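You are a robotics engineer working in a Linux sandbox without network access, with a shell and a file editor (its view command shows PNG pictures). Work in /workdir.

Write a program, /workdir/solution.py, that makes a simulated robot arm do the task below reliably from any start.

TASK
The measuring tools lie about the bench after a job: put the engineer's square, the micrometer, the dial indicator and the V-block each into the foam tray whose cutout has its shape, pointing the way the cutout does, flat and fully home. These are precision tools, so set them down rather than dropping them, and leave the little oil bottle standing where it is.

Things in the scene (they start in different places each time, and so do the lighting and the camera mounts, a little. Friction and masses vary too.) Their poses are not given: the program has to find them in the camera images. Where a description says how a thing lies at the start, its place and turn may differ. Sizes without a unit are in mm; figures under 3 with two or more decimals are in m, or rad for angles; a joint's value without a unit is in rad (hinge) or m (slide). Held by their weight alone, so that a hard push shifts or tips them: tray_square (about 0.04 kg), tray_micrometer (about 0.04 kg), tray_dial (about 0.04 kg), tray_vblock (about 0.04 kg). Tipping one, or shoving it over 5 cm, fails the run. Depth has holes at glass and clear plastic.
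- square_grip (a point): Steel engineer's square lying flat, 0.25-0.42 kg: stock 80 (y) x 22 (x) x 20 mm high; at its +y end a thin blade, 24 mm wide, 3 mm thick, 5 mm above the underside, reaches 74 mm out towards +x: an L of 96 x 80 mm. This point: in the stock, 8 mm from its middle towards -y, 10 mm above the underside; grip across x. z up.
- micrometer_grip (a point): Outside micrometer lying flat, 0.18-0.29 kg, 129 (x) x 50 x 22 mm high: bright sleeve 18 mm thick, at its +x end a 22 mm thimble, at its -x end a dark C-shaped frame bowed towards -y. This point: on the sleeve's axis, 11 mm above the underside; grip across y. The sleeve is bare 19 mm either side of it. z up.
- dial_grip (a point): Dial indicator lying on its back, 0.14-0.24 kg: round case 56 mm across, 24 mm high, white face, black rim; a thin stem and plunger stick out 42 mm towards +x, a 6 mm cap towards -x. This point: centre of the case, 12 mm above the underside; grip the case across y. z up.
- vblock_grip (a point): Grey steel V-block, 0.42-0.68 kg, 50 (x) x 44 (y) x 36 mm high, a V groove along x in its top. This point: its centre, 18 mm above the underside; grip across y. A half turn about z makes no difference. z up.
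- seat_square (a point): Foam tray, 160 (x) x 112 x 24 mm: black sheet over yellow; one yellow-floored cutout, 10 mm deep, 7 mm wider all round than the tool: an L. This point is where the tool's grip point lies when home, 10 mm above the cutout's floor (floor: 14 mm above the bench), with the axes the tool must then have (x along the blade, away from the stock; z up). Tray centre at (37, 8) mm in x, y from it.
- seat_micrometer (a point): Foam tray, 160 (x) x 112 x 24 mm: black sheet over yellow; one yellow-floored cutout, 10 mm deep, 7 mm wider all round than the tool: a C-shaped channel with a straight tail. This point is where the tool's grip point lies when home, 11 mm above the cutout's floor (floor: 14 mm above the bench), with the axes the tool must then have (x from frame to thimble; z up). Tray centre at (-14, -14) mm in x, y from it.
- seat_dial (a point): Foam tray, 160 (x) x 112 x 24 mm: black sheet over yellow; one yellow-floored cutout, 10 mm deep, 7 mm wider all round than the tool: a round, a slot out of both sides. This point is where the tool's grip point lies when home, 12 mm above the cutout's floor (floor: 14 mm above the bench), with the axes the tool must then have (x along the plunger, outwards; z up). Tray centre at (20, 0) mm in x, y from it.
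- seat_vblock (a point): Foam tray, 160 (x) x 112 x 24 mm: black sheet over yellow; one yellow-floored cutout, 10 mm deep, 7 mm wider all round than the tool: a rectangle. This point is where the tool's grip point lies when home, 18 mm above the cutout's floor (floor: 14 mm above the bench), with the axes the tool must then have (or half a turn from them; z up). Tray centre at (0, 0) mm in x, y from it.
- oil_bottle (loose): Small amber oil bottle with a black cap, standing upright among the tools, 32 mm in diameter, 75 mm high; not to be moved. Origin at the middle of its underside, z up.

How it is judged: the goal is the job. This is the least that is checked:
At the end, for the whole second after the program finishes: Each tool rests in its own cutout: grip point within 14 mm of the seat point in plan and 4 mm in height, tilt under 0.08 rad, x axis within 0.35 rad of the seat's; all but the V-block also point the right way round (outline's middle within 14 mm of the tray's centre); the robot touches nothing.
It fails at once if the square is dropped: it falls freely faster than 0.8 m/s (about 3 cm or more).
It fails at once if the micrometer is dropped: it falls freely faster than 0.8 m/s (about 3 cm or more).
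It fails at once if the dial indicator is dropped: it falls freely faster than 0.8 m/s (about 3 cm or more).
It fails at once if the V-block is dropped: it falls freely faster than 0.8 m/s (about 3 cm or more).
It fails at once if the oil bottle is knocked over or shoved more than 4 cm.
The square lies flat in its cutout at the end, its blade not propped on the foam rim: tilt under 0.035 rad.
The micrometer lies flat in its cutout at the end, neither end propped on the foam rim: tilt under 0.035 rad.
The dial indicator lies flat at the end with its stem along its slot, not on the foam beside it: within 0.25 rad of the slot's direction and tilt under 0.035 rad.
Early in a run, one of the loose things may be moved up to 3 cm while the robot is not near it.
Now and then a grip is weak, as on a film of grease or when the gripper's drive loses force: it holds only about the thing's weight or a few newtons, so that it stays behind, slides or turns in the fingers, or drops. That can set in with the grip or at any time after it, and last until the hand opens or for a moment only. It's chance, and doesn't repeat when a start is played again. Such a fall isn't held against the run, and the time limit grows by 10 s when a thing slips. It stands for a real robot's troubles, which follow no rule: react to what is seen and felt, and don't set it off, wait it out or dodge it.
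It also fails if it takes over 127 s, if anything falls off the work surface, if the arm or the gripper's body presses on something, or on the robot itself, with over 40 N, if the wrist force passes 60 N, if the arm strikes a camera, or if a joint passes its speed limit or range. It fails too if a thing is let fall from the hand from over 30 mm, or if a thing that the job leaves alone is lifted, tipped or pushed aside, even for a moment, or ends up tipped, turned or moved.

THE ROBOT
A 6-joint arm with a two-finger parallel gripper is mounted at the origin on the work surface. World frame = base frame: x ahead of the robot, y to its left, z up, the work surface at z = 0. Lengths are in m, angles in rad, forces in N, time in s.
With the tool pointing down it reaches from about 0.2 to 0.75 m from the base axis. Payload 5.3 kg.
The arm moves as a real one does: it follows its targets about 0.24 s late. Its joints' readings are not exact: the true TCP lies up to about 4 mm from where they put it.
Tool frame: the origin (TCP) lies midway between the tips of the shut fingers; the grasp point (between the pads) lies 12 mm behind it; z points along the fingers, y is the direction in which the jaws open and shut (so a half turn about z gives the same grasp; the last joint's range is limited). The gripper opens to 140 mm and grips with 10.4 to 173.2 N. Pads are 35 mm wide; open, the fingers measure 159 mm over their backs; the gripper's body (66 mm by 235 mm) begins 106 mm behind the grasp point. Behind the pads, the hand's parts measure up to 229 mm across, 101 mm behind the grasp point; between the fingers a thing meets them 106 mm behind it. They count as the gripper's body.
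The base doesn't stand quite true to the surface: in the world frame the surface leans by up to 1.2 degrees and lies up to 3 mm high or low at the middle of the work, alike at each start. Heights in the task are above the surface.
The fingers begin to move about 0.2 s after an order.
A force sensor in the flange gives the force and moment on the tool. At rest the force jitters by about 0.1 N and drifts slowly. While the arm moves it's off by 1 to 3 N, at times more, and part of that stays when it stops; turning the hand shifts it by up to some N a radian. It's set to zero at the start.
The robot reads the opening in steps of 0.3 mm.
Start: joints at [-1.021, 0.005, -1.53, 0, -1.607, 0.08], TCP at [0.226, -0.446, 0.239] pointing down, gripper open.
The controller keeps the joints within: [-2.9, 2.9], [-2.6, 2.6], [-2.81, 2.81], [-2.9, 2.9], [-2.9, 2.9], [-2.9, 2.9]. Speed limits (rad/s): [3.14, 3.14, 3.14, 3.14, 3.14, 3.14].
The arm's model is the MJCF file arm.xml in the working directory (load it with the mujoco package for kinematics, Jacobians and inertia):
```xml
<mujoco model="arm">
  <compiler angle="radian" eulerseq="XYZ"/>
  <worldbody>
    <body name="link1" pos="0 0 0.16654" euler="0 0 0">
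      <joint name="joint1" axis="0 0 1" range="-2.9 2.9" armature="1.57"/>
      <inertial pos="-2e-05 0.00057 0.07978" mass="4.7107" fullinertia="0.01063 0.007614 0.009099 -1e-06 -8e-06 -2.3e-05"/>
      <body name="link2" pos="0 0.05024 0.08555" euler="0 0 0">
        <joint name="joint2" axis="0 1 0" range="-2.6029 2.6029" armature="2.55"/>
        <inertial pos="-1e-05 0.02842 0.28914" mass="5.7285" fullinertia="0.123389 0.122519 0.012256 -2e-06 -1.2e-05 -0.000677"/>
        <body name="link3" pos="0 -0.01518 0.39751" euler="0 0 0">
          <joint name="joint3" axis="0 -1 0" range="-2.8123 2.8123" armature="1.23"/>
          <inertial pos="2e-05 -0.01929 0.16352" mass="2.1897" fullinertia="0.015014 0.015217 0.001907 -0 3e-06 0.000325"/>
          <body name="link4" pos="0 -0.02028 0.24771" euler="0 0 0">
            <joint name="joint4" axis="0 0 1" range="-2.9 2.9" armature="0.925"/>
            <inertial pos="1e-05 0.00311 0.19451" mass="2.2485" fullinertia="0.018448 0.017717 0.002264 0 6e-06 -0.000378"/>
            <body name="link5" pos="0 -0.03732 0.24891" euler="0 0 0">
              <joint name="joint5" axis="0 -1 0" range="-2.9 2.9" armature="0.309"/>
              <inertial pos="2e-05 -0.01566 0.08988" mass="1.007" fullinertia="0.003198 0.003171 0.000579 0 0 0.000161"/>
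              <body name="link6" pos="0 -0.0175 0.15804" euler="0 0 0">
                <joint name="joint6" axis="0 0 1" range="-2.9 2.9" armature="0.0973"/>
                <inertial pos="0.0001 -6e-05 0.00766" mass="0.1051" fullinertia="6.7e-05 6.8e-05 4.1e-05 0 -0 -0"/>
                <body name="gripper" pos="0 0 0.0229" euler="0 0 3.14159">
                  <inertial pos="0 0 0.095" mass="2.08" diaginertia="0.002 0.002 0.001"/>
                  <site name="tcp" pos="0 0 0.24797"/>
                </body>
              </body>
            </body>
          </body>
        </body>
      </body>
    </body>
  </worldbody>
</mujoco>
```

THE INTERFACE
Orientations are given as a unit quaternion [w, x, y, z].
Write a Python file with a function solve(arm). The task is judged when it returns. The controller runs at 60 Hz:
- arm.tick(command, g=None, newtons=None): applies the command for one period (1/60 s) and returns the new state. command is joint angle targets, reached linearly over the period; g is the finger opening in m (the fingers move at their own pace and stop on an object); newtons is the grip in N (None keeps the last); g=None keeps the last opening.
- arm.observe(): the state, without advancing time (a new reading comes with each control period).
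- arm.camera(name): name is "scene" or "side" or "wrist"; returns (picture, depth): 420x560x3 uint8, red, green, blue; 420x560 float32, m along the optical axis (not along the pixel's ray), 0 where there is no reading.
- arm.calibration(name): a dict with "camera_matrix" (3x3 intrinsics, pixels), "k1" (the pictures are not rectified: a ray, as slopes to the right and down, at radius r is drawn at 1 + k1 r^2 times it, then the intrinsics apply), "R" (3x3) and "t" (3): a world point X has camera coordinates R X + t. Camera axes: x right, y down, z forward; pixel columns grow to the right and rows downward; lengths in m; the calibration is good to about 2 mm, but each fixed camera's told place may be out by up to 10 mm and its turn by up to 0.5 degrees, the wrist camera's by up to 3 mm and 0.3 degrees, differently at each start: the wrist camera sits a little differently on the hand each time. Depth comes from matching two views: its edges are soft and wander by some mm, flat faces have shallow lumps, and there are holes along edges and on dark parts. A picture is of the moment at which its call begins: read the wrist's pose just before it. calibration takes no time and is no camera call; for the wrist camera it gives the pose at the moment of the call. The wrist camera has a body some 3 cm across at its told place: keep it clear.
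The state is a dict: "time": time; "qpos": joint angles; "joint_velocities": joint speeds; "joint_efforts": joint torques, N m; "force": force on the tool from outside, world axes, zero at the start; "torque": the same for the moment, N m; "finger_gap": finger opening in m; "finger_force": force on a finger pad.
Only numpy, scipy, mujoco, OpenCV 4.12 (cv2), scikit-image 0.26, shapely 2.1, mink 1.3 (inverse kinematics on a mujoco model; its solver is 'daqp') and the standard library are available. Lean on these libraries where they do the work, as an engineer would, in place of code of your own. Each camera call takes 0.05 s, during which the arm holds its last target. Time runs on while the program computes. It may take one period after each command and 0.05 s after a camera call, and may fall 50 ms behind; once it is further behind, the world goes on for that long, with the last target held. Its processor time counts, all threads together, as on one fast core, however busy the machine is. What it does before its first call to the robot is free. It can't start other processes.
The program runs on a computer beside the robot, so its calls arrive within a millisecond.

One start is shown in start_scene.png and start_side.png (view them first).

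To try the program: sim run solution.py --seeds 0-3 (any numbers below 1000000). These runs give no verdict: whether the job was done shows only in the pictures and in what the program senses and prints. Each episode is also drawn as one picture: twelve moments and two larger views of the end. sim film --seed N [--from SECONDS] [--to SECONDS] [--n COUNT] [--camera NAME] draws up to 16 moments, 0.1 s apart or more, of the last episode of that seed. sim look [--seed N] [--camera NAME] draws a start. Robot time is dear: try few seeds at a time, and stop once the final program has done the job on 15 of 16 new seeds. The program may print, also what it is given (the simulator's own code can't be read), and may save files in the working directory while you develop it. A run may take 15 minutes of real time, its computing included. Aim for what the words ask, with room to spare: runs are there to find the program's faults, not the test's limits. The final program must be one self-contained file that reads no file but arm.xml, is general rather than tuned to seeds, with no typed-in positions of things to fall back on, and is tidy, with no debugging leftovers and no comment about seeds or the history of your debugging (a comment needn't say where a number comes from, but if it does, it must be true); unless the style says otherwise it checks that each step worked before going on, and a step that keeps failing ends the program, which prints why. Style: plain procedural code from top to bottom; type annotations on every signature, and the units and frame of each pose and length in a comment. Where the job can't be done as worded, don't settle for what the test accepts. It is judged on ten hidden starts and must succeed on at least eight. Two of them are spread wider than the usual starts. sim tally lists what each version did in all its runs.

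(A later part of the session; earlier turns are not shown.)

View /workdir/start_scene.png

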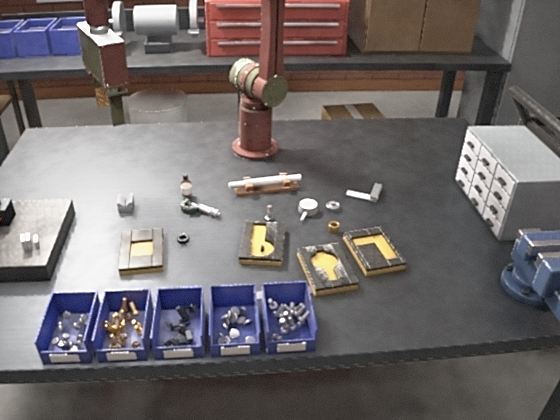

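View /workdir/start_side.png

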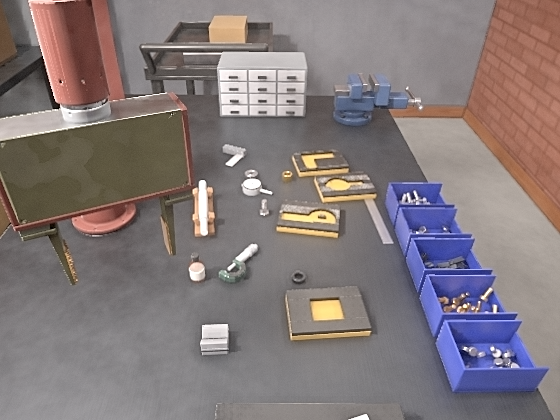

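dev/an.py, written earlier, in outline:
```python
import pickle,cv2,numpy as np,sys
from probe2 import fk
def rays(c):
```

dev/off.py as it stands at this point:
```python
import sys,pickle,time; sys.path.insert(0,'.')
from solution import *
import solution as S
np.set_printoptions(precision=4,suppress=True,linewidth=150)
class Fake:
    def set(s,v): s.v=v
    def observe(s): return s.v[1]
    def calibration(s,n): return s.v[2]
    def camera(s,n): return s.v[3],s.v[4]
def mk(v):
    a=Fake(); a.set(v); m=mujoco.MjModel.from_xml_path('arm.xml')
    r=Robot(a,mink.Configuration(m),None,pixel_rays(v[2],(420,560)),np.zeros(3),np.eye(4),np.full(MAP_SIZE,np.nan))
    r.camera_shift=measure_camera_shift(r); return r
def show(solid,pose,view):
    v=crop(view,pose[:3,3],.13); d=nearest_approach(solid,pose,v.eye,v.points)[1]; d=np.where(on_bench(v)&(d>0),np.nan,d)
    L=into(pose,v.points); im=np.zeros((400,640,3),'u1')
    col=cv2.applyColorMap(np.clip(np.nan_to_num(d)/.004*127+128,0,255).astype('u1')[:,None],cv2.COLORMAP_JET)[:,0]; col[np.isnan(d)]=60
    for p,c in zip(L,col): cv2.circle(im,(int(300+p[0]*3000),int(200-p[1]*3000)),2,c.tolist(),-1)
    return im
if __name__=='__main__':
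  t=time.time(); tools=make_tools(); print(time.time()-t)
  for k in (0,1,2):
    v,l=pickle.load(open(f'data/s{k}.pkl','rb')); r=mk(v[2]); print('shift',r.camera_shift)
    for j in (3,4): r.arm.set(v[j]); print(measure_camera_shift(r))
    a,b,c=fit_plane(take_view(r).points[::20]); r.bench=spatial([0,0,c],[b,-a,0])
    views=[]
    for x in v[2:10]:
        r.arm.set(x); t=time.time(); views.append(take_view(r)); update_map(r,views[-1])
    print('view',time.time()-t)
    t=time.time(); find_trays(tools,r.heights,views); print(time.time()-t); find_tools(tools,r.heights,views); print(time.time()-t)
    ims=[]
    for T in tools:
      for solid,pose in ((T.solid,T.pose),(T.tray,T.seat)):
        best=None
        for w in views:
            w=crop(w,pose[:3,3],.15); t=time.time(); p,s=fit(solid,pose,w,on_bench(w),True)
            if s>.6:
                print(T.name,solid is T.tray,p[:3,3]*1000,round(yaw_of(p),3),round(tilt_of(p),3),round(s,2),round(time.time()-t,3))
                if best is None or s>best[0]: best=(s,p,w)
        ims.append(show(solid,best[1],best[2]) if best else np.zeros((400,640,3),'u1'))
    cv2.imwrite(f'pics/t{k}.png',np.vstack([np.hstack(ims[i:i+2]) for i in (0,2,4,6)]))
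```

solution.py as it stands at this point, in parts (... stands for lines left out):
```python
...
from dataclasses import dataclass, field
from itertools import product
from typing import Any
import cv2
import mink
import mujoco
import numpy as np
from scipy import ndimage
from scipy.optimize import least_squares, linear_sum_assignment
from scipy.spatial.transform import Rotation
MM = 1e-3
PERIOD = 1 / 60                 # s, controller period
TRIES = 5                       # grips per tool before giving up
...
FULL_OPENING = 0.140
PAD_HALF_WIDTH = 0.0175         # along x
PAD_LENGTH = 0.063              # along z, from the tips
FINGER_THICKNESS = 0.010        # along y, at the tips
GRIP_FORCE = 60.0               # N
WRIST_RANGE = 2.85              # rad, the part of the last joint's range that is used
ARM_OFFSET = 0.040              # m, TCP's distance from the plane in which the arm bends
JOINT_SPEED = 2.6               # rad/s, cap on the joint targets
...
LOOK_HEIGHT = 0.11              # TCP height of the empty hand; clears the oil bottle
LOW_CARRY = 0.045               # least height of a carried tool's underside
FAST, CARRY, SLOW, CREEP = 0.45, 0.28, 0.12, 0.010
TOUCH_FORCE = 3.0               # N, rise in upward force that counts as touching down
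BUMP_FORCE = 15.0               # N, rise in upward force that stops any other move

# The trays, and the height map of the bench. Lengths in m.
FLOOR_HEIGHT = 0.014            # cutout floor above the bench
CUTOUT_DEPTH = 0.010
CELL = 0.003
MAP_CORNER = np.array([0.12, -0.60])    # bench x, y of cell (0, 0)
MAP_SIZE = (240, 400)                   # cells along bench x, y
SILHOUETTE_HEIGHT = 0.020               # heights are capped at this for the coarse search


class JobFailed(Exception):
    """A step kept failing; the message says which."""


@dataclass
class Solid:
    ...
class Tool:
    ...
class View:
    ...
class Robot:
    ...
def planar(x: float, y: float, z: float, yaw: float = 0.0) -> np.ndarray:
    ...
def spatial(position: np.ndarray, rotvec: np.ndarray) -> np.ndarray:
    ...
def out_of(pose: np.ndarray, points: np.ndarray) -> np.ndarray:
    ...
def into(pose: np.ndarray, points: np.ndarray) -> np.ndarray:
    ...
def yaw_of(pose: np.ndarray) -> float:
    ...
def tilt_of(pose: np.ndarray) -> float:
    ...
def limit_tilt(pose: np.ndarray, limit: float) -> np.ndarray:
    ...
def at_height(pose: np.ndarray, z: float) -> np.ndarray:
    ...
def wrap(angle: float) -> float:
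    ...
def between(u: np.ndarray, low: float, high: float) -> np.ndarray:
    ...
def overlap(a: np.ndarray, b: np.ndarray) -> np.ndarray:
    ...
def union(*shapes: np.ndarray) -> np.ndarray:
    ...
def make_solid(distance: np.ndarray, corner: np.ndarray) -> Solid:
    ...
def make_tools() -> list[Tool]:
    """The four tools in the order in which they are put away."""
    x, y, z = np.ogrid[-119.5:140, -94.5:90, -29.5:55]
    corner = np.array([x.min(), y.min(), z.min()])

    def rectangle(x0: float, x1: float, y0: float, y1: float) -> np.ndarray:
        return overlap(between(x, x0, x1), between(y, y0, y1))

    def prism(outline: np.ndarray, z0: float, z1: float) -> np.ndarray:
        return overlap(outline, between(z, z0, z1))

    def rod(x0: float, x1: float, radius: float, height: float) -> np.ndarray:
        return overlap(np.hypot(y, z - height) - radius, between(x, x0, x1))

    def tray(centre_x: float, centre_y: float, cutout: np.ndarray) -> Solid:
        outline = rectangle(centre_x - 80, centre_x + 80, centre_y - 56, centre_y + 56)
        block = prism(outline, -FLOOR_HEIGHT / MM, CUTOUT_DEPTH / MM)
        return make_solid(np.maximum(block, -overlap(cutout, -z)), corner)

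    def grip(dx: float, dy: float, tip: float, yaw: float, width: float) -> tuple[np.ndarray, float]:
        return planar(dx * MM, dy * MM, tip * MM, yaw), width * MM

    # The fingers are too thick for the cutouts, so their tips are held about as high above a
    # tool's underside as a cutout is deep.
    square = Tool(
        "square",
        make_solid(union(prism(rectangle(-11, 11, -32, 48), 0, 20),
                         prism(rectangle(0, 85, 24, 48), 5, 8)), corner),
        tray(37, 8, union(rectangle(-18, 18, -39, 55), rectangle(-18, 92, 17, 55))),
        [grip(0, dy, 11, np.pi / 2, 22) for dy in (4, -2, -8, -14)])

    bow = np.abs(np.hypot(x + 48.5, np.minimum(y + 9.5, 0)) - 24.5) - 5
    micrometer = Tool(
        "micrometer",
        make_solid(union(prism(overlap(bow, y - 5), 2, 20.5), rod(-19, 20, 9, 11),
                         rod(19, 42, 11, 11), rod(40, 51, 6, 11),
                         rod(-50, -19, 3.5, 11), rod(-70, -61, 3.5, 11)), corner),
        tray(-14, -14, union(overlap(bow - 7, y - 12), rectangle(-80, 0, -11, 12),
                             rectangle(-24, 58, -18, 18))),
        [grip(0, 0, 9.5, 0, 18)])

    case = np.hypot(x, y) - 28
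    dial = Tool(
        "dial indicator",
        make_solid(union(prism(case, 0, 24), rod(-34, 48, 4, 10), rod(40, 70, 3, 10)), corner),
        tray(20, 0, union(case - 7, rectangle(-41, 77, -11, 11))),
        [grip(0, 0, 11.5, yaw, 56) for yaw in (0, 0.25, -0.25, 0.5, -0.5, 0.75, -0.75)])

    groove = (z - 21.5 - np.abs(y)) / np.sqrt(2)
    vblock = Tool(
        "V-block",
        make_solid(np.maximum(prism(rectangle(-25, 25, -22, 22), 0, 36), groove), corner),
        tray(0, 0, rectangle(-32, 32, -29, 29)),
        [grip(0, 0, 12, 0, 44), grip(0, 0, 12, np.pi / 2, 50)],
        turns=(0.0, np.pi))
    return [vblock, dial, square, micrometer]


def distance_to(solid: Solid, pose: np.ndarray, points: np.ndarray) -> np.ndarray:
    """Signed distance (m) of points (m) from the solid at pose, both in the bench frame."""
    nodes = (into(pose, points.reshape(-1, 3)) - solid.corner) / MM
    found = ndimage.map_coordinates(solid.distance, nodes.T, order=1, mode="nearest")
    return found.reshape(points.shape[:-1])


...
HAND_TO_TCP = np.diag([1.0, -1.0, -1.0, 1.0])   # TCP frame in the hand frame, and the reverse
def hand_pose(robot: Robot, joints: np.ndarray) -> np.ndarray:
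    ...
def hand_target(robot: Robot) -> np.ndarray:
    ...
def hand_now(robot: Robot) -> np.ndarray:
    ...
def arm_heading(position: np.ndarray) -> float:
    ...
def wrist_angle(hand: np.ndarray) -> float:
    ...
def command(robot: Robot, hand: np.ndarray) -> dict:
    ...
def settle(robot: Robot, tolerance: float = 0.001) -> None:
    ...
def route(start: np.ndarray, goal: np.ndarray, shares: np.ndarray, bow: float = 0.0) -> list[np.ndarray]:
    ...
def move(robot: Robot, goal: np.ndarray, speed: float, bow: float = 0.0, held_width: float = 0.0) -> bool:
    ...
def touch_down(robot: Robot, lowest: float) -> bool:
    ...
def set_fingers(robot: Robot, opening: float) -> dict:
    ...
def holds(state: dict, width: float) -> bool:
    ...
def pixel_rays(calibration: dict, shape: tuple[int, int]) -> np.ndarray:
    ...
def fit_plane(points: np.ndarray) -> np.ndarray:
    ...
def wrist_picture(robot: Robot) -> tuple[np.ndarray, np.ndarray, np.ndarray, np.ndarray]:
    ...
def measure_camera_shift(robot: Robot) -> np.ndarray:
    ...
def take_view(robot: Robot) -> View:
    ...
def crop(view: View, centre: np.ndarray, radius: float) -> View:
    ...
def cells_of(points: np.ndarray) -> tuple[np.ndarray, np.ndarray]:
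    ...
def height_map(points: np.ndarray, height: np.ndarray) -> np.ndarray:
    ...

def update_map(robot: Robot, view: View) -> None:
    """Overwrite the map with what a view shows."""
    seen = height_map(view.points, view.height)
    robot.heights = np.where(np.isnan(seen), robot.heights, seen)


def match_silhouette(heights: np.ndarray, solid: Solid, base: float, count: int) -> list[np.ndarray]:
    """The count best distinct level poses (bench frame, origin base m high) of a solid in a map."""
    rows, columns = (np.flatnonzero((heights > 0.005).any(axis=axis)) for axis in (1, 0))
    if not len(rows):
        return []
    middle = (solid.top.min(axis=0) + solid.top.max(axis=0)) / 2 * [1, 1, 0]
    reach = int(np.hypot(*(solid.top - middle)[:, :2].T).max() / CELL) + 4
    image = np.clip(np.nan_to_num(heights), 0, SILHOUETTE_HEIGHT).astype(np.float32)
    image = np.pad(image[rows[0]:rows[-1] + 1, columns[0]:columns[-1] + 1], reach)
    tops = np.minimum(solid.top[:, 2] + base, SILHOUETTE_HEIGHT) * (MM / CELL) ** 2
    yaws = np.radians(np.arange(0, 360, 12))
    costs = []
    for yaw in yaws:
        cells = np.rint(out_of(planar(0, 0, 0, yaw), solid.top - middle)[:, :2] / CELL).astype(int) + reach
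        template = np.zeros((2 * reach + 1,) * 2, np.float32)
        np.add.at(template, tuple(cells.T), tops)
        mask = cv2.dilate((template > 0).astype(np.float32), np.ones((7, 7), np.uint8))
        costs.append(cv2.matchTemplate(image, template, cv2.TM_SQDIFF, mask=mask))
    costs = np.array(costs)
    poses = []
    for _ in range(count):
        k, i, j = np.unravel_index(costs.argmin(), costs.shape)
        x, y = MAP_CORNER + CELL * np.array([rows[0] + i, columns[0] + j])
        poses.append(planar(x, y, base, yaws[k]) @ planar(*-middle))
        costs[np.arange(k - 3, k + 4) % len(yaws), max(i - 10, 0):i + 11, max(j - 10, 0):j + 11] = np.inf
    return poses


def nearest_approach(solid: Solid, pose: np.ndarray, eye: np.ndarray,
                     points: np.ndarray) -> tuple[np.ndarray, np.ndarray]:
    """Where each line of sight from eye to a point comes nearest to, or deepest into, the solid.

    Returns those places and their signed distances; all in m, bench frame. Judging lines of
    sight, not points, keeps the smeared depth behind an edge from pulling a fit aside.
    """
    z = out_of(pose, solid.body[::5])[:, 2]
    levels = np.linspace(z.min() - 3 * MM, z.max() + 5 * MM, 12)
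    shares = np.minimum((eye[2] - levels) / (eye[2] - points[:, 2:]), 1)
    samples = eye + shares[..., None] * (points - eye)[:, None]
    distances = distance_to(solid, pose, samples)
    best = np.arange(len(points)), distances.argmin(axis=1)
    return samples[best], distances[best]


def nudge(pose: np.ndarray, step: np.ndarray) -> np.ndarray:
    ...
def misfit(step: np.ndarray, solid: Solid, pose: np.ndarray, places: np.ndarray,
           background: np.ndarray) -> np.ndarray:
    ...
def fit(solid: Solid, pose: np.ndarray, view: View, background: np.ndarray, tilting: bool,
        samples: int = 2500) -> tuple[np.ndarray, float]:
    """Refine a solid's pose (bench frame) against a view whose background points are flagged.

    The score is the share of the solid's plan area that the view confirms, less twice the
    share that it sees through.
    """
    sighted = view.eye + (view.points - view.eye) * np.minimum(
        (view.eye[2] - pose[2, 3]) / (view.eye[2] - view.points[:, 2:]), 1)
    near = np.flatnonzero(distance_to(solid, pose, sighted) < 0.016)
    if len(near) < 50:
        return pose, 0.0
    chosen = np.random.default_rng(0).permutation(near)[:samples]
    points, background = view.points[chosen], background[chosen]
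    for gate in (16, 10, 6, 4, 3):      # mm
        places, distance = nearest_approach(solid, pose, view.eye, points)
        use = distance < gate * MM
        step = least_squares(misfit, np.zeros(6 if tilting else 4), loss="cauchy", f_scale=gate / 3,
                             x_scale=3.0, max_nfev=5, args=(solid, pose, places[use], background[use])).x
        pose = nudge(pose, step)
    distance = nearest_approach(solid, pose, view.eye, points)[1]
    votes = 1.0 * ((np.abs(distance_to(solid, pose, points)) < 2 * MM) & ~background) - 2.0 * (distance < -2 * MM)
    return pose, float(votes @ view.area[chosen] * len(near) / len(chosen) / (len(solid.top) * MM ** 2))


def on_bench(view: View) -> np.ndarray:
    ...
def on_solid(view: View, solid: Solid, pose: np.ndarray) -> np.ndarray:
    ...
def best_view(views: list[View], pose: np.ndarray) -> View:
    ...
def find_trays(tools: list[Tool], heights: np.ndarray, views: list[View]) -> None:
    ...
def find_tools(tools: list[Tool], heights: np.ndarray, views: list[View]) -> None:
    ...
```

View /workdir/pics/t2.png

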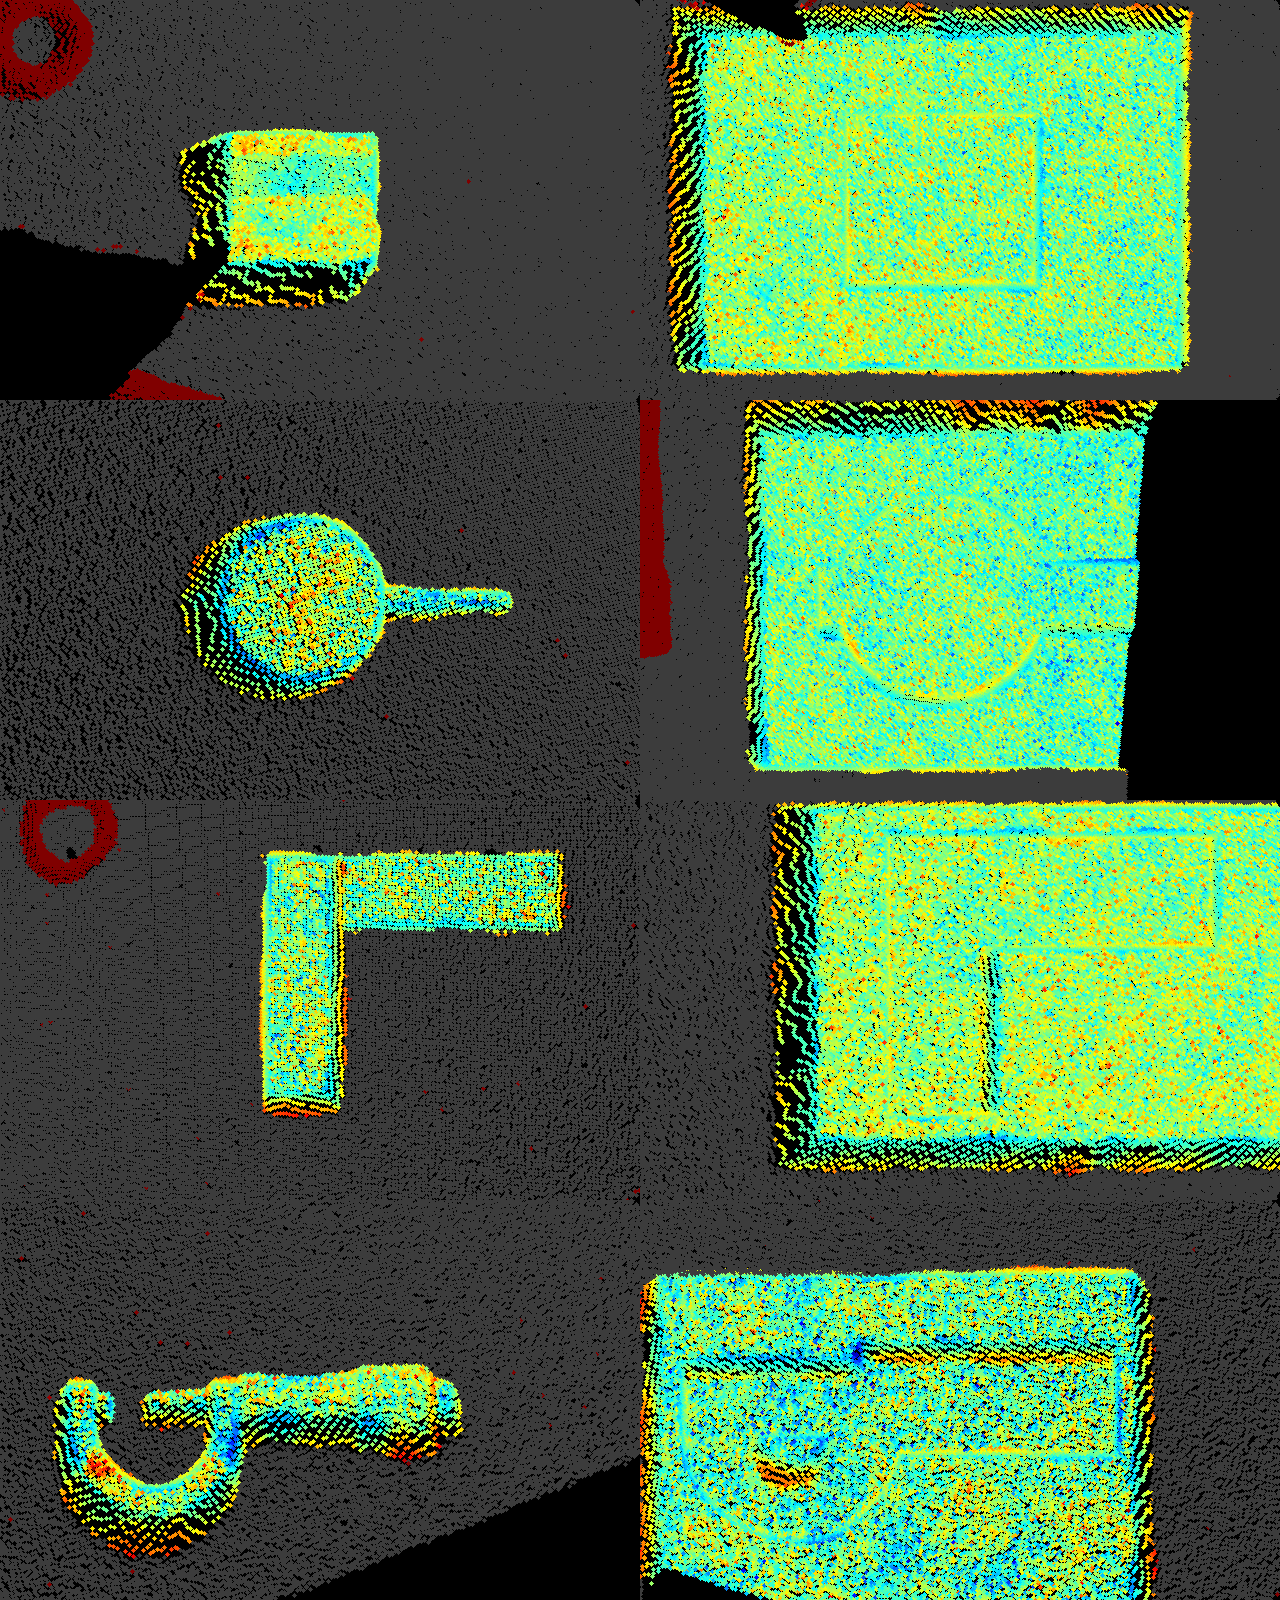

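```bash
cd /workdir; python - <<'E'
s=open('solution.py').read()
s=s.replace("""SILHOUETTE_HEIGHT = 0.020               # heights are capped at this for the coarse search
""","""
# Least fit scores (see fit) for a thing in plain sight and for one partly behind the hand.
CLEAR_SCORE, PARTIAL_SCORE = 0.6, 0.3
""")
s=s.replace("""union(prism(overlap(bow, y - 5), 2, 20.5), rod(-19, 20, 9, 11),
                         rod(19, 42, 11, 11), rod(40, 51, 6, 11),""","""union(prism(overlap(bow, y - 5), 2, 20), prism(overlap(bow, y + 19), 0, 22),
                         rod(-19, 20, 9, 11), rod(19, 42, 11, 11), rod(40, 51, 6, 11),""")
s=s.replace("rod(-34, 48, 4, 10), rod(40, 70, 3, 10)","rod(-34, 48, 4, 9), rod(40, 70, 3, 9)")
s=s.replace('''    """The four tools in the order in which they are put away."""''','''    """The four tools with their trays and grips."""''')
a=s.index("def match_silhouette"); b=s.index("def nearest_approach")
s=s[:a]+'''def match_shape(heights: np.ndarray, solid: Solid, base: float, cap: float,
                places: int, turns: int) -> list[np.ndarray]:
    """Rough level poses (bench frame) of a solid in a height map (m) cut off at cap (m).

    The solid's origin is base (m) high. Gives the best few turns at each of the best few places.
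    """
    rows, columns = (np.flatnonzero((heights > 0.005).any(axis=axis)) for axis in (1, 0))
    if not len(rows):
        return []
    middle = middle_of(solid)
    reach = int(np.hypot(*(solid.top - middle)[:, :2].T).max() / CELL) + 4
    image = np.clip(np.nan_to_num(heights), 0, cap).astype(np.float32)
    image = np.pad(image[rows[0]:rows[-1] + 1, columns[0]:columns[-1] + 1], reach)
    tops = np.minimum(solid.top[:, 2] + base, cap) * (MM / CELL) ** 2
    yaws = np.radians(np.arange(0, 360, 12))
    costs = []
    for yaw in yaws:
        cells = np.rint(out_of(planar(0, 0, 0, yaw), solid.top - middle)[:, :2] / CELL).astype(int) + reach
        template = np.zeros((2 * reach + 1,) * 2, np.float32)
        np.add.at(template, tuple(cells.T), tops)
        mask = cv2.dilate((template > 0).astype(np.float32), np.ones((5, 5), np.uint8))
        costs.append(cv2.matchTemplate(image, template, cv2.TM_SQDIFF, mask=mask))
    costs = np.array(costs)
    poses = []
    apart = int(0.7 * reach)
    for _ in range(places):
        _, i, j = np.unravel_index(costs.argmin(), costs.shape)
        i, j = max(i - apart, 0), max(j - apart, 0)
        patch = costs[:, i:i + 2 * apart + 1, j:j + 2 * apart + 1]
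        for _ in range(turns):
            k, di, dj = np.unravel_index(patch.argmin(), patch.shape)
            x, y = MAP_CORNER + CELL * np.array([rows[0] + i + di, columns[0] + j + dj])
            poses.append(planar(x, y, base, yaws[k]) @ planar(*-middle))
            patch[np.arange(k - 2, k + 3) % len(yaws)] = np.inf
        patch[:] = np.inf
    return poses


'''+s[b:]
s=s.replace('''def distance_to(''','''def middle_of(solid: Solid) -> np.ndarray:
    """Middle (m, own frame, z = 0) of the solid's outline."""
    return (solid.top.min(axis=0) + solid.top.max(axis=0)) / 2 * [1, 1, 0]


def distance_to(''')
a=s.index("    chosen = np.random")
s=s[:a]+'''    points, background, area = view.points[near], background[near], view.area[near]
    chosen = np.random.default_rng(0).permutation(len(near))[:samples]
    for gate in (16, 10, 6, 4, 3):      # mm
        places, distance = nearest_approach(solid, pose, view.eye, points[chosen])
        use = distance < gate * MM
        step = least_squares(misfit, np.zeros(6 if tilting else 4), loss="cauchy", f_scale=gate / 3, x_scale=3.0,
                             max_nfev=5, args=(solid, pose, places[use], background[chosen][use])).x
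        pose = nudge(pose, step)
    confirmed = (np.abs(distance_to(solid, pose, points)) < 2 * MM) & ~background
    seen_through = nearest_approach(solid, pose, view.eye, points)[1] < -2 * MM
    return pose, float((area[confirmed].sum() - 2 * area[seen_through].sum()) / (len(solid.top) * MM ** 2))


def best_fit(results: list[tuple[np.ndarray, float]]) -> tuple[np.ndarray, float]:
    """The pose (bench frame) and score of the highest-scoring fit."""
    return results[int(np.argmax([score for _, score in results]))]


def on_bench(view: View) -> np.ndarray:
    """Flags for the points of a view that belong to the work surface."""
    return view.height < 3 * MM


def on_solid(view: View, solid: Solid, pose: np.ndarray) -> np.ndarray:
    """Flags for the raised points of a view that belong to the solid at pose (bench frame)."""
    flags = ~on_bench(view) & (np.hypot(*(view.points[:, :2] - pose[:2, 3]).T) < 0.15)
    distance = np.full(len(flags), np.inf)
    distance[flags] = distance_to(solid, pose, view.points[flags])
    smeared = (distance > 2.5 * MM) & (distance < 0.016)
    distance[smeared] = nearest_approach(solid, pose, view.eye, view.points[smeared])[1]
    return distance <= 2.5 * MM


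def not_the_tool(view: View, tool: Tool, tools: list[Tool]) -> np.ndarray:
    """Flags for the points of a view that belong to the bench, a tray or another tool."""
    flags = on_bench(view)
    for other in tools:
        flags |= on_solid(view, other.tray, other.seat)
        if other is not tool:
            flags |= on_solid(view, other.solid, other.pose)
    return flags


def map_without(heights: np.ndarray, solid: Solid, pose: np.ndarray) -> np.ndarray:
    """The height map (m) with the solid at pose (bench frame) and its smeared edges rubbed out."""
    covered = np.zeros(MAP_SIZE, bool)
    covered[cells_of(out_of(pose, solid.top))] = True
    top = out_of(pose, solid.top)[:, 2].max()
    return np.where(ndimage.binary_dilation(covered, iterations=4) & ~(heights > top + 4 * MM), 0, heights)


def best_view(views: list[View], pose: np.ndarray) -> View:
    """The crop round pose (bench frame) that shows most, of the two views taken nearest to it."""
    nearest = np.argsort([np.hypot(*(view.eye - pose[:3, 3])[:2]) for view in views])[:2]
    crops = [crop(views[i], pose[:3, 3], 0.15) for i in nearest]
    return crops[int(np.argmax([part.area.sum() for part in crops]))]


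def find_trays(tools: list[Tool], heights: np.ndarray, views: list[View]) -> bool:
    """Find the trays in the height map (m), tell them apart by their cutouts and set each seat."""
    first = tools[0].tray
    outlines = [seat @ planar(*middle_of(first)) for seat in match_shape(heights, first, FLOOR_HEIGHT, 0.06, 4, 1)]
    seats, scores = {}, np.zeros((len(tools), len(outlines)))
    for j, outline in enumerate(outlines):
        view = best_view(views, outline)
        for i, tool in enumerate(tools):
            starts = [outline @ planar(0, 0, 0, turn) @ planar(*-middle_of(tool.tray))
                      for turn in (0, np.pi)]
            seats[i, j], scores[i, j] = best_fit([fit(tool.tray, start, view, on_bench(view), False, 600)
                                                  for start in starts])
    pairs = linear_sum_assignment(scores, maximize=True)
    for i, j in zip(*pairs):
        tools[i].seat = seats[i, j]
    print("tray fit scores:", scores[pairs].round(2))
    return len(outlines) == len(tools) and scores[pairs].min() > CLEAR_SCORE


def find_tools(tools: list[Tool], heights: np.ndarray, views: list[View]) -> bool:
    """Find the tools lying on the bench in the height map (m) and set each pose."""
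    for tool in tools:
        heights = map_without(heights, tool.tray, tool.seat)
    scores = []
    for tool in tools:
        results = []
        for start in match_shape(heights, tool.solid, 0.0, 0.06, 3, 1):
            view = best_view(views, start)
            pose, score = fit(tool.solid, start, view, on_bench(view), False, 600)
            results.append((pose, score if abs(pose[2, 3]) < 0.006 else 0.0))
        tool.pose, score = best_fit(results)
        scores.append(score)
    print("tool fit scores:", np.round(scores, 2))
    return min(scores) > CLEAR_SCORE


def search_view(view: View, tool: Tool, tools: list[Tool]) -> tuple[np.ndarray, float]:
    """The tool's best pose (bench frame) and score in a view, whatever it may be lying on."""
    background = not_the_tool(view, tool, tools)
    heights = height_map(view.points, np.where(background, 0, view.height))
    starts = [tool.pose]
    for start in match_shape(heights, tool.solid, 0.0, 0.018, 2, 2):
        rise = heights[cells_of(out_of(start, tool.solid.top))] - tool.solid.top[:, 2]
        starts.append(at_height(start, max(0.0, float(np.median(np.nan_to_num(rise))))))
    pose, _ = best_fit([fit(tool.solid, start, view, background, True, 500) for start in starts])
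    return fit(tool.solid, pose, view, background, True)


# ---------------------------------------------------------------- planning

def obstacle_map(robot: Robot, tool: Tool, margin: float) -> np.ndarray:
    """Heights (m) without the tool, widened by margin (m), and by more round tall things."""
    heights = np.nan_to_num(map_without(robot.heights, tool.solid, tool.pose))
    heights = ndimage.median_filter(heights, 2)
    tall = np.where(heights > 0.058, np.maximum(heights, 0.078), 0).astype(np.float32)
    widened = []
    for layer, reach in ((heights.astype(np.float32), margin), (tall, margin + 0.025)):
        size = 2 * round(reach / CELL) + 1
        widened.append(cv2.dilate(layer, cv2.getStructuringElement(cv2.MORPH_ELLIPSE, (size, size))))
    return np.maximum(*widened)


def seated_hands(tool: Tool, grip: np.ndarray) -> list[np.ndarray]:
    """The hand poses (bench frame) within the wrist's range that seat a tool held by grip (tool frame)."""
    hands = [tool.seat @ planar(0, 0, 0, turn) @ grip for turn in tool.turns]
    return [hand for hand in hands if abs(wrist_angle(hand)) < WRIST_RANGE - 0.03]


def finger_clearance(obstacles: np.ndarray, hand: np.ndarray, opening: float) -> float:
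    """Room (m) between obstacle points (m) and the open fingers coming down to hand (bench frame)."""
    x, y, z = into(hand, obstacles).T
    outside = opening / 2 + FINGER_THICKNESS + 0.12 * np.maximum(z, 0)
    room = overlap(np.abs(x) - PAD_HALF_WIDTH, np.abs(y) - outside)[z > -1 * MM]
    return float(np.partition(np.r_[room, np.ones(9)], 8)[8])


def choose_grip(robot: Robot, tool: Tool, obstacles: np.ndarray) -> tuple[np.ndarray, float, float, float]:
    """Hand pose (bench frame), tool width, finger opening and room to the obstacle points (all m)."""
    pose = limit_tilt(tool.pose, 0.0 if tilt_of(tool.pose) < 0.06 else 0.5)
    wrist = wrist_angle(hand_target(robot))
    choices, costs = [], []
    for (rank, (grip, width)), flip, play in product(enumerate(tool.grips), (0, np.pi), (0.009, 0.006, 0.004)):
        grip = grip @ planar(0, 0, 0, flip)
        hand = limit_tilt(tool.pose, 0.0) @ grip if pose is None else pose @ grip
        if abs(wrist_angle(hand)) > WRIST_RANGE:
            continue
        room = finger_clearance(obstacles, hand, width + 2 * play)
        turning = min((abs(wrist_angle(end) - wrist_angle(hand)) for end in seated_hands(tool, grip)), default=40)
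        choices.append((hand, width, width + 2 * play, room))
        costs.append(turning + abs(wrist_angle(hand) - wrist) + 2.5 * rank - 0.8 * play / MM
                     - 4 * min(room / MM, 5) - 20 * min(room / MM, 0))
    return choices[int(np.argmin(costs))]


def plan_carry(robot: Robot, tool: Tool, held: np.ndarray, goal: np.ndarray) -> tuple[float, float]:
    """TCP height and sideways bow (m) of a low, clear way to goal (bench frame) for a tool at held (hand frame)."""
    obstacles = obstacle_map(robot, tool, 0.018)
    body = out_of(held, tool.solid.body[::3])
    start = hand_target(robot)
    plans = []
    for bow in (0.0, 0.05, -0.05, 0.10, -0.10):
        hands = route(start, goal, np.linspace(0, 1, 40), bow)
        highest = max(obstacles[cells_of(out_of(hand, body))].max() for hand in hands)
        if bow == 0 or all(0.3 < np.hypot(*hand[:2, 3]) < 0.7 for hand in hands[10:30]):
            plans.append((max(LOW_CARRY, highest + 0.015) - body[:, 2].min(), bow))
    return plans[int(np.argmin([height + 0.15 * abs(bow) for height, bow in plans]))]


def free_spot(robot: Robot, tool: Tool, held: np.ndarray, turns: tuple[float, ...]) -> np.ndarray:
    """The nearest clear tool pose on the bench (bench frame), turned by one of turns (rad).

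    held is the tool's pose in the hand frame.
    """
    obstacles = obstacle_map(robot, tool, 0.025)
    here = hand_target(robot) @ held
    steps = np.array(list(product(np.arange(-0.3, 0.31, 0.02), repeat=2)))
    for dx, dy in steps[np.argsort(np.hypot(*steps.T))]:
        for turn in turns:
            spot = planar(here[0, 3] + dx, here[1, 3] + dy, 0, yaw_of(here) + turn)
            cells = cells_of(out_of(spot, tool.solid.top[::7]))
            if (0.33 < np.hypot(*spot[:2, 3]) < 0.68 and obstacles[cells].max() < 0.005
                    and np.isnan(robot.heights[cells]).mean() < 0.1
                    and abs(wrist_angle(spot @ np.linalg.inv(held))) < WRIST_RANGE):
                return spot
    raise JobFailed(f"no free place on the bench to put the {tool.name} down")


def is_home(tool: Tool) -> bool:
    """Whether the tool was last seen flat on its cutout's floor and inside its walls."""
    lying = np.linalg.inv(tool.seat) @ tool.pose
    body = out_of(planar(*lying[:2, 3], 0, yaw_of(lying)), tool.solid.body)
    body[:, 2] = CUTOUT_DEPTH / 2
    inside = distance_to(tool.tray, np.identity(4), body).min() > -1.5 * MM
    return bool(inside and np.hypot(*lying[:2, 3]) < 0.012 and abs(lying[2, 3]) < 0.003 and tilt_of(lying) < 0.05)


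# ---------------------------------------------------------------- the job

def connect(arm: Any) -> Robot:
    """Set up the arm's model, calibrate the wrist camera on the fingers and level the bench frame."""
    kinematics = mink.Configuration(mujoco.MjModel.from_xml_path("arm.xml"))
    kinematics.update(arm.observe()["qpos"])
    robot = Robot(arm, kinematics, mink.FrameTask("tcp", "site", 1.0, 1.0),
                  pixel_rays(arm.calibration("wrist"), (420, 560)),
                  np.zeros(3), np.identity(4), np.full(MAP_SIZE, np.nan))
    robot.camera_shift = measure_camera_shift(robot)
    return robot


def sweep(robot: Robot, radius: float) -> list[View]:
    """Views of the whole work area, from an arc of radius (m) round the robot's base."""
    robot.arm.tick(robot.kinematics.q, 0.0, GRIP_FORCE)
    headings = np.array([-0.72, -0.24, 0.24, 0.72]) * -np.sign(hand_target(robot)[1, 3])
    views = []
    for heading in headings:
        hand = planar(0, 0, 0, heading) @ spatial(np.array([radius, 0, 0.40]), np.array([0, -0.2, 0]))
        if not move(robot, hand, FAST):
            raise JobFailed("the hand bumped into something during the survey")
        settle(robot, 0.01)
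        views.append(take_view(robot))
    robot.arm.tick(robot.kinematics.q, FULL_OPENING)
    return views


def survey(robot: Robot, tools: list[Tool]) -> None:
    """Level the bench frame, map the bench and find every tray and tool."""
    for radius in (0.52, 0.58, 0.46):
        views = sweep(robot, radius)
        a, b, c = fit_plane(np.vstack([view.points[on_bench(view)][::50] for view in views]))
        level = spatial(np.array([0, 0, c]), np.array([b, -a, 0]))
        robot.bench = robot.bench @ level
        views = [View(into(level, view.points), view.height, view.area, into(level, view.eye),
                      np.linalg.inv(level) @ view.hand) for view in views]
        maps = np.array([height_map(view.points, view.height) for view in views])
        cells = MAP_CORNER + CELL * np.moveaxis(np.indices(MAP_SIZE), 0, -1)
        away = np.array([np.linalg.norm(cells - view.eye[:2], axis=-1) for view in views])
        robot.heights = np.take_along_axis(maps, np.where(np.isnan(maps), np.inf, away).argmin(axis=0)[None], 0)[0]
        if find_trays(tools, robot.heights, views) and find_tools(tools, robot.heights, views):
            return
    raise JobFailed("could not find all four trays and tools")


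def rise(robot: Robot) -> None:
    """Take the empty hand straight up to where it clears everything, and open it."""
    hand = hand_target(robot)
    if hand[2, 3] < LOOK_HEIGHT - MM:
        move(robot, at_height(hand, LOOK_HEIGHT), CARRY)
    robot.arm.tick(robot.kinematics.q, FULL_OPENING)


def look_at(robot: Robot, tool: Tool, tools: list[Tool]) -> View:
    """Look at the tool from close above, searching if it has gone, and update its pose and seat."""
    for _ in range(4):
        hand = choose_grip(robot, tool, np.empty((0, 3)))[0]
        if not move(robot, at_height(limit_tilt(hand, 0.0), LOOK_HEIGHT), FAST):
            raise JobFailed(f"the hand bumped into something on its way to the {tool.name}")
        set_fingers(robot, FULL_OPENING)
        settle(robot, 0.002)
        whole = take_view(robot)
        update_map(robot, whole)
        view = crop(whole, hand[:3, 3], 0.17)
        for other in tools:
            if np.linalg.norm(out_of(other.seat, middle_of(other.tray))[:2] - hand[:2, 3]) < 0.11:
                seat, score = fit(other.tray, other.seat, view, on_bench(view), False)
                other.seat = seat if score > PARTIAL_SCORE else other.seat
        pose, score = search_view(view, tool, tools)
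        print(f"  look {score:.2f} {pose[:3,3].round(4)} yaw {yaw_of(pose):.3f} tilt {tilt_of(pose):.3f}")  #DBG
        if score < CLEAR_SCORE:
            print(f"{tool.name}: not where it was expected, searching")
            pose, score = best_fit([search_view(wide, tool, tools) for wide in sweep(robot, 0.52)])
            tool.pose = pose if score > PARTIAL_SCORE else tool.pose
            continue
        tool.pose = pose
        if np.hypot(*(pose - hand)[:2, 3]) < 0.04:
            return view
    raise JobFailed(f"cannot find the {tool.name} lying the right way up")


def look_in_hand(robot: Robot, tool: Tool, held: np.ndarray) -> tuple[np.ndarray, float, View]:
    """The tool's pose in the hand frame, last known as held; its fit score; the view."""
    settle(robot, 0.002)
    view = take_view(robot)
    view = crop(view, view.hand[:3, 3], 0.18)
    background = on_bench(view) | on_solid(view, tool.tray, tool.seat)
    results = [fit(tool.solid, view.hand @ held, view, background, True)]
    if results[0][1] < 0.55:
        for pitch in (-1.2, -0.8, -0.4, 0.4, 0.8, 1.2):
            swung = planar(0, 0, 4 * MM) @ spatial(np.zeros(3), np.array([0, pitch, 0])) @ planar(0, 0, -4 * MM)
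            results.append(fit(tool.solid, view.hand @ swung @ held, view, background, True, 600))
    pose, score = best_fit(results)
    now = np.linalg.inv(view.hand) @ pose
    print(f"  in hand {score:.2f} d {((now-held)[:3,3]*1000).round(1)} rot {Rotation.from_matrix(now[:3,:3]@held[:3,:3].T).as_rotvec().round(3)} gap {robot.arm.observe()['finger_gap']:.4f} ff {robot.arm.observe()['finger_force']:.1f}")  #DBG
    return now, score, view


def pick(robot: Robot, tool: Tool, view: View) -> tuple[np.ndarray, float] | None:
    """Grip the tool seen in view. Returns its pose in the hand frame and its width (m), or None."""
    obstacles = view.points[~on_bench(view) & ~on_solid(view, tool.solid, tool.pose)
                            & ~on_solid(view, tool.tray, tool.seat)]
    obstacles = obstacles[np.hypot(*(obstacles[:, :2] - tool.pose[:2, 3]).T) < 0.10]
    hand, width, opening, room = choose_grip(robot, tool, obstacles)
    print(f"  grip room {room*1000:.1f} open {opening:.3f} wrist {wrist_angle(hand):.2f}")  #DBG
    if room < 0:
        print(f"{tool.name}: little room for the fingers")
    robot.arm.tick(robot.kinematics.q, opening, GRIP_FORCE)
    above = hand @ planar(0, 0, (LOOK_HEIGHT - 0.02 - hand[2, 3]) / hand[2, 2])
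    reached = move(robot, above, CARRY)
    set_fingers(robot, opening)
    lying_flat = tool.pose[2, 3] < 0.005 and tilt_of(tool.pose) < 0.06
    reached = reached and move(robot, hand @ planar(0, 0, 0 if lying_flat else 0.010), SLOW)
    settle(robot)
    if reached and not lying_flat:
        touch_down(robot, hand[2, 3])
    if reached:
        state = set_fingers(robot, 0.0)
        if abs(state["finger_gap"] - width) < 6 * MM:
            return np.linalg.inv(hand_now(robot)) @ tool.pose, width
    print(f"{tool.name}: the grip missed")
    set_fingers(robot, opening)
    return None


def hand_for(target: np.ndarray, held: np.ndarray) -> np.ndarray:
    """Hand pose that puts a tool at held (hand frame) over target, as level as it may (bench frame)."""
    hand = target @ np.linalg.inv(held)
    hand = limit_tilt(hand, 0.0 if tilt_of(held) < 0.04 else 0.4)
    return planar(*(target - hand @ held)[:3, 3]) @ hand


def lower_and_release(robot: Robot, tool: Tool, held: np.ndarray, width: float, target: np.ndarray,
                      rim: float, insist: bool) -> bool:
    """Lower the tool at held (hand frame) onto target (bench frame) and let go once it touches.

    rim (m) is how far above the target something may be met. If it touches too high and
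    insist is False, the tool is lifted again and the result is False.
    """
    start = hand_target(robot)
    hand = hand_for(target, held)
    corners = np.array(list(product((-PAD_HALF_WIDTH, PAD_HALF_WIDTH), (-width, width), (0,))))
    lowest = min(out_of(hand @ held, tool.solid.body)[:, 2].min(), out_of(hand, corners)[:, 2].min() - rim)
    contact = hand[2, 3] + target[2, 3] - lowest
    if move(robot, at_height(hand, contact + rim + 0.004), SLOW, held_width=width):
        settle(robot, 0.003)
        touched = touch_down(robot, contact - 0.012)
        early = hand_now(robot)[2, 3] - contact
        print(f"  touched {touched} {early*1000:.1f} mm")  #DBG
        if early > 0.005 and not insist and holds(robot.arm.observe(), width):
            move(robot, start, SLOW, held_width=width)
            return False
    tool.pose = target
    set_fingers(robot, width + 0.010)
    return True


def transfer(robot: Robot, tool: Tool, held: np.ndarray, width: float) -> None:
    """Take a tool of width (m), gripped at held (hand frame), to its seat, or else to safety."""
    source = tool.pose
    grip = np.linalg.inv(held)
    start = hand_target(robot)
    goals = seated_hands(tool, limit_tilt(grip, 0.0))
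    if goals:
        goal = goals[int(np.argmin([abs(wrist_angle(hand) - wrist_angle(start)) for hand in goals]))]
    else:
        print(f"{tool.name}: the wrist cannot turn far enough, regripping on the bench")
        goal = free_spot(robot, tool, held, (0.8, -0.8, 1.4, -1.4)) @ limit_tilt(grip, 0.0)
    target = goal @ np.linalg.inv(limit_tilt(grip, 0.0))
    goal = hand_for(target, held)
    height, bow = plan_carry(robot, tool, held, goal)
    height = max(height, start[2, 3] + 0.02)
    print(f"  carry {height:.3f} bow {bow}")  #DBG

    if not move(robot, at_height(start, height), SLOW, held_width=width):
        print(f"{tool.name}: slipped out while being lifted")
        return
    now, score, _ = look_in_hand(robot, tool, held)
    if not holds(robot.arm.observe(), width):
        print(f"{tool.name}: slipped out while being lifted")
        return
    if tilt_of(now @ grip) > 0.12 or abs((now - held)[2, 3]) > 0.004:
        print(f"{tool.name}: moved in the fingers, putting it back")
        lower_and_release(robot, tool, now, width, source, 0.0, True)
        return
    robot.heights = map_without(robot.heights, tool.solid, source)

    held = now
    arrived = move(robot, at_height(goal, height), CARRY, bow, width)
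    for attempt in range(3):
        if not (arrived and holds(robot.arm.observe(), width)):
            print(f"{tool.name}: slipped out on the way")
            tool.pose = at_height(hand_now(robot) @ held, 0.0)
            return
        held, score, view = look_in_hand(robot, tool, held)
        if goals:
            turn = np.linalg.inv(tool.seat) @ target
            seat, score = fit(tool.tray, tool.seat, view, on_bench(view), False)
            print(f"  seat {score:.2f} {((seat-tool.seat)[:3,3]*1000).round(1)} {wrap(yaw_of(seat)-yaw_of(tool.seat)):.3f}")  #DBG
            tool.seat, target = seat, seat @ turn
        if lower_and_release(robot, tool, held, width, target, CUTOUT_DEPTH if goals else 0.0, attempt == 2):
            return
        print(f"{tool.name}: touched down too high, lining up again")


def put_away(robot: Robot, tool: Tool, tools: list[Tool]) -> None:
    """Grip, move and inspect the tool until it is seen to be home."""
    for attempt in range(TRIES + 1):
        view = look_at(robot, tool, tools)
        if is_home(tool):
            lying = np.linalg.inv(tool.seat) @ tool.pose
            print(f"{tool.name}: home at {robot.arm.observe()['time']:.1f} s, "
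                  f"{np.hypot(*lying[:2, 3]) / MM:.1f} mm from the seat, tilt {tilt_of(lying):.3f} rad")
            return
        if attempt < TRIES:
            gripped = pick(robot, tool, view)
            if gripped:
                transfer(robot, tool, *gripped)
                set_fingers(robot, gripped[1] + 0.010)
            rise(robot)
    raise JobFailed(f"the {tool.name} is still not home after {TRIES} grips")


def solve(arm: Any) -> None:
    """Do the job with the given arm."""
    cv2.setNumThreads(1)
    tools = make_tools()
    try:
        robot = connect(arm)
        survey(robot, tools)
        waiting = list(tools)
        while waiting:
            hand = hand_target(robot)
            nearest = np.argmin([np.hypot(*(tool.pose - hand)[:2, 3]) for tool in waiting])
            put_away(robot, waiting.pop(nearest), tools)
        print("all four tools are home")
    except JobFailed as failure:
        print("stopped:", failure)
'''
s=s.replace("hand = limit_tilt(tool.pose, 0.0) @ grip if pose is None else pose @ grip","hand = pose @ grip")
open('solution.py','w').write(s)
E
sed -i 's/print(T.name,solid is T.tray,p\[:3,3\]\*1000,round(yaw_of(p),3),round(tilt_of(p),3)/print(T.name,solid is T.tray,p[:3,3]*1000,round(yaw_of(p),3),p[2,:2]/' dev/off.py; python dev/off.py | grep -v True
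cat > dev/rec.py <<'E'
import sys,pickle,glob,time,traceback
sys.path.insert(0,'/workdir')
import numpy as np
src=open('/workdir/solution.py').read()
import types
S=types.ModuleType('sol'); sys.modules['sol']=S; exec(compile(src,'solution.py','exec'),S.__dict__)
class Rec:
    def __init__(s,a): s.a=a; s.v=[]; s.l=[]; s.st=None
    def tick(s,c,g=None,newtons=None):
        r=s.a.tick(c,g,newtons); s.l.append((np.array(c),g,r)); s.st=r; return r
    def observe(s): return s.a.observe()
    def calibration(s,n): return s.a.calibration(n)
    def camera(s,n):
        st=s.a.observe(); c=s.a.calibration(n); r=s.a.camera(n); s.v.append((n,st,c,*r)); return r
def solve(arm):
    r=Rec(arm); S.print=lambda *a: print('%5.1f'%(r.st['time'] if r.st else 0),*a)
    try: S.solve(r)
    except Exception: print(traceback.format_exc())
    finally:
        name='data/r%d.pkl'%(int(time.time()*1000)%10**8); pickle.dump((r.v,r.l),open(name,'wb')); print(name)
E
```

```text
1.256277084350586
shift [0.0016 0.0014 0.0008]
[ 0.0001 -0.      0.0001]
[-0.      0.      0.0002]
view 0.015420198440551758
tray fit scores: [ 0.54  0.95 -0.91  0.31]
2.379577875137329
tool fit scores: [ 1.04  0.95  1.06 -0.19]
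3.6522445678710938
V-block False [ 472.1938 -324.9714    2.0176] 2.849 [-0.0078 -0.0045] 1.05 0.079
V-block False [ 471.7079 -324.66      1.1402] 2.833 [-0.0124 -0.0022] 1.29 0.075
V-block False [ 471.9814 -325.9683    2.1577] 2.837 [-0.0119  0.0084] 1.02 0.081
dial indicator False [382.6091 246.4103  -0.8997] 1.383 [-0.0106 -0.0013] 0.91 0.075
dial indicator False [383.5519 245.0005  -0.7223] 1.423 [-0.0054  0.0012] 0.95 0.112
dial indicator False [384.2222 244.4612   0.7611] 1.421 [-0.0084  0.011 ] 0.85 0.092
square False [493.997   15.0806   1.2346] -2.814 [ 0.0011 -0.0002] 1.01 0.107
square False [493.3893  15.6815   0.0552] -2.82 [-0.0016  0.0006] 1.03 0.11
square False [492.9124  15.1494   0.4208] -2.809 [ 0.0004 -0.0034] 1.06 0.092
square False [493.7844  14.4275   1.6496] -2.806 [-0.0039  0.0022] 1.08 0.156
shift [ 0.0012 -0.0016  0.001 ]
[-0.0001  0.0001 -0.0001]
[ 0.      0.     -0.0003]
view 0.01554417610168457
tray fit scores: [-0.1   0.96  0.96 -0.45]
2.6455605030059814
tool fit scores: [1.07 0.91 0.98 1.07]
3.9428746700286865
V-block False [458.8905 -64.135    0.1895] 2.167 [-0.008  -0.0072] 0.93 0.09
V-block False [458.3885 -63.0965   0.0951] 2.168 [-0.0026 -0.0153] 1.07 0.076
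V-block False [457.3925 -61.777   -0.3898] 2.165 [ 0.0125 -0.0073] 1.26 0.075
V-block False [456.8258 -62.4656  -0.4088] 2.156 [ 0.0107 -0.0003] 0.81 0.065
V-block False [457.591  -63.6316   0.3364] 2.163 [0.0037 0.0049] 1.02 0.106
dial indicator False [393.0962 199.4327   0.484 ] 0.56 [-0.0077  0.0068] 0.96 0.072
dial indicator False [393.3693 199.7102  -0.2472] 0.587 [-0.0083  0.0052] 0.93 0.076
dial indicator False [392.7391 199.7816  -0.216 ] 0.572 [-0.0072  0.005 ] 0.86 0.109
dial indicator False [393.5734 199.0842   0.6142] 0.579 [-0.0048  0.0006] 0.92 0.103
square False [430.1433 375.525    0.0738] -2.825 [-0.0041  0.0039] 0.85 0.075
square False [429.1228 376.2201  -0.4484] -2.824 [-0.0042 -0.0005] 0.98 0.082
square False [429.1784 375.8156  -0.5131] -2.818 [-0.0052 -0.0003] 0.97 0.103
micrometer False [ 436.2851 -245.2698    0.2701] 2.308 [ 0.0051 -0.0115] 1.07 0.079
micrometer False [ 435.5377 -243.6925    0.2061] 2.316 [ 0.0076 -0.0238] 1.18 0.09
micrometer False [ 435.7162 -244.1591    0.3487] 2.316 [ 0.0084 -0.0274] 1.11 0.116
micrometer False [ 435.6093 -245.2427    0.5005] 2.3 [ 0.0052 -0.0205] 1.11 0.117
shift [0.0026 0.001  0.0026]
[ 0.     -0.      0.0002]
[0.0001 0.     0.0002]
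view 0.01568317413330078
tray fit scores: [0.96 0.79 0.93 0.95]
2.950730323791504
tool fit scores: [1.13 0.94 1.02 1.08]
4.164490222930908
V-block False [ 575.9173 -205.3815   -1.3733] 0.209 [-0.0376 -0.0011] 0.81 0.066
V-block False [ 572.7344 -204.7179   -0.6547] 0.197 [-0.0344  0.0111] 0.96 0.063
V-block False [ 573.7489 -204.0952   -0.4399] 0.196 [ 0.01   -0.0104] 1.18 0.077
V-block False [ 574.7337 -203.5436   -0.8582] 0.208 [ 0.0029 -0.0016] 1.13 0.075
dial indicator False [ 311.7235 -297.8683   -0.0568] -0.268 [-0.0139  0.0081] 0.95 0.081
dial indicator False [ 309.9178 -298.0959    0.6214] -0.247 [-0.0135  0.0015] 0.85 0.07
square False [454.8993 393.1467   0.5177] 3.14 [-0.005   0.0008] 1.02 0.068
square False [454.6089 393.8053   0.6159] 3.136 [-0.0122 -0.    ] 0.67 0.065
micrometer False [463.7868  64.2263  -0.6444] -0.224 [ 0.0146 -0.0419] 1.1 0.099
micrometer False [461.0401  65.0654  -0.2869] -0.218 [ 0.0086 -0.017 ] 1.24 0.094
micrometer False [462.8609  65.6784  -0.3584] -0.236 [ 0.0063 -0.0083] 0.7 0.082
```

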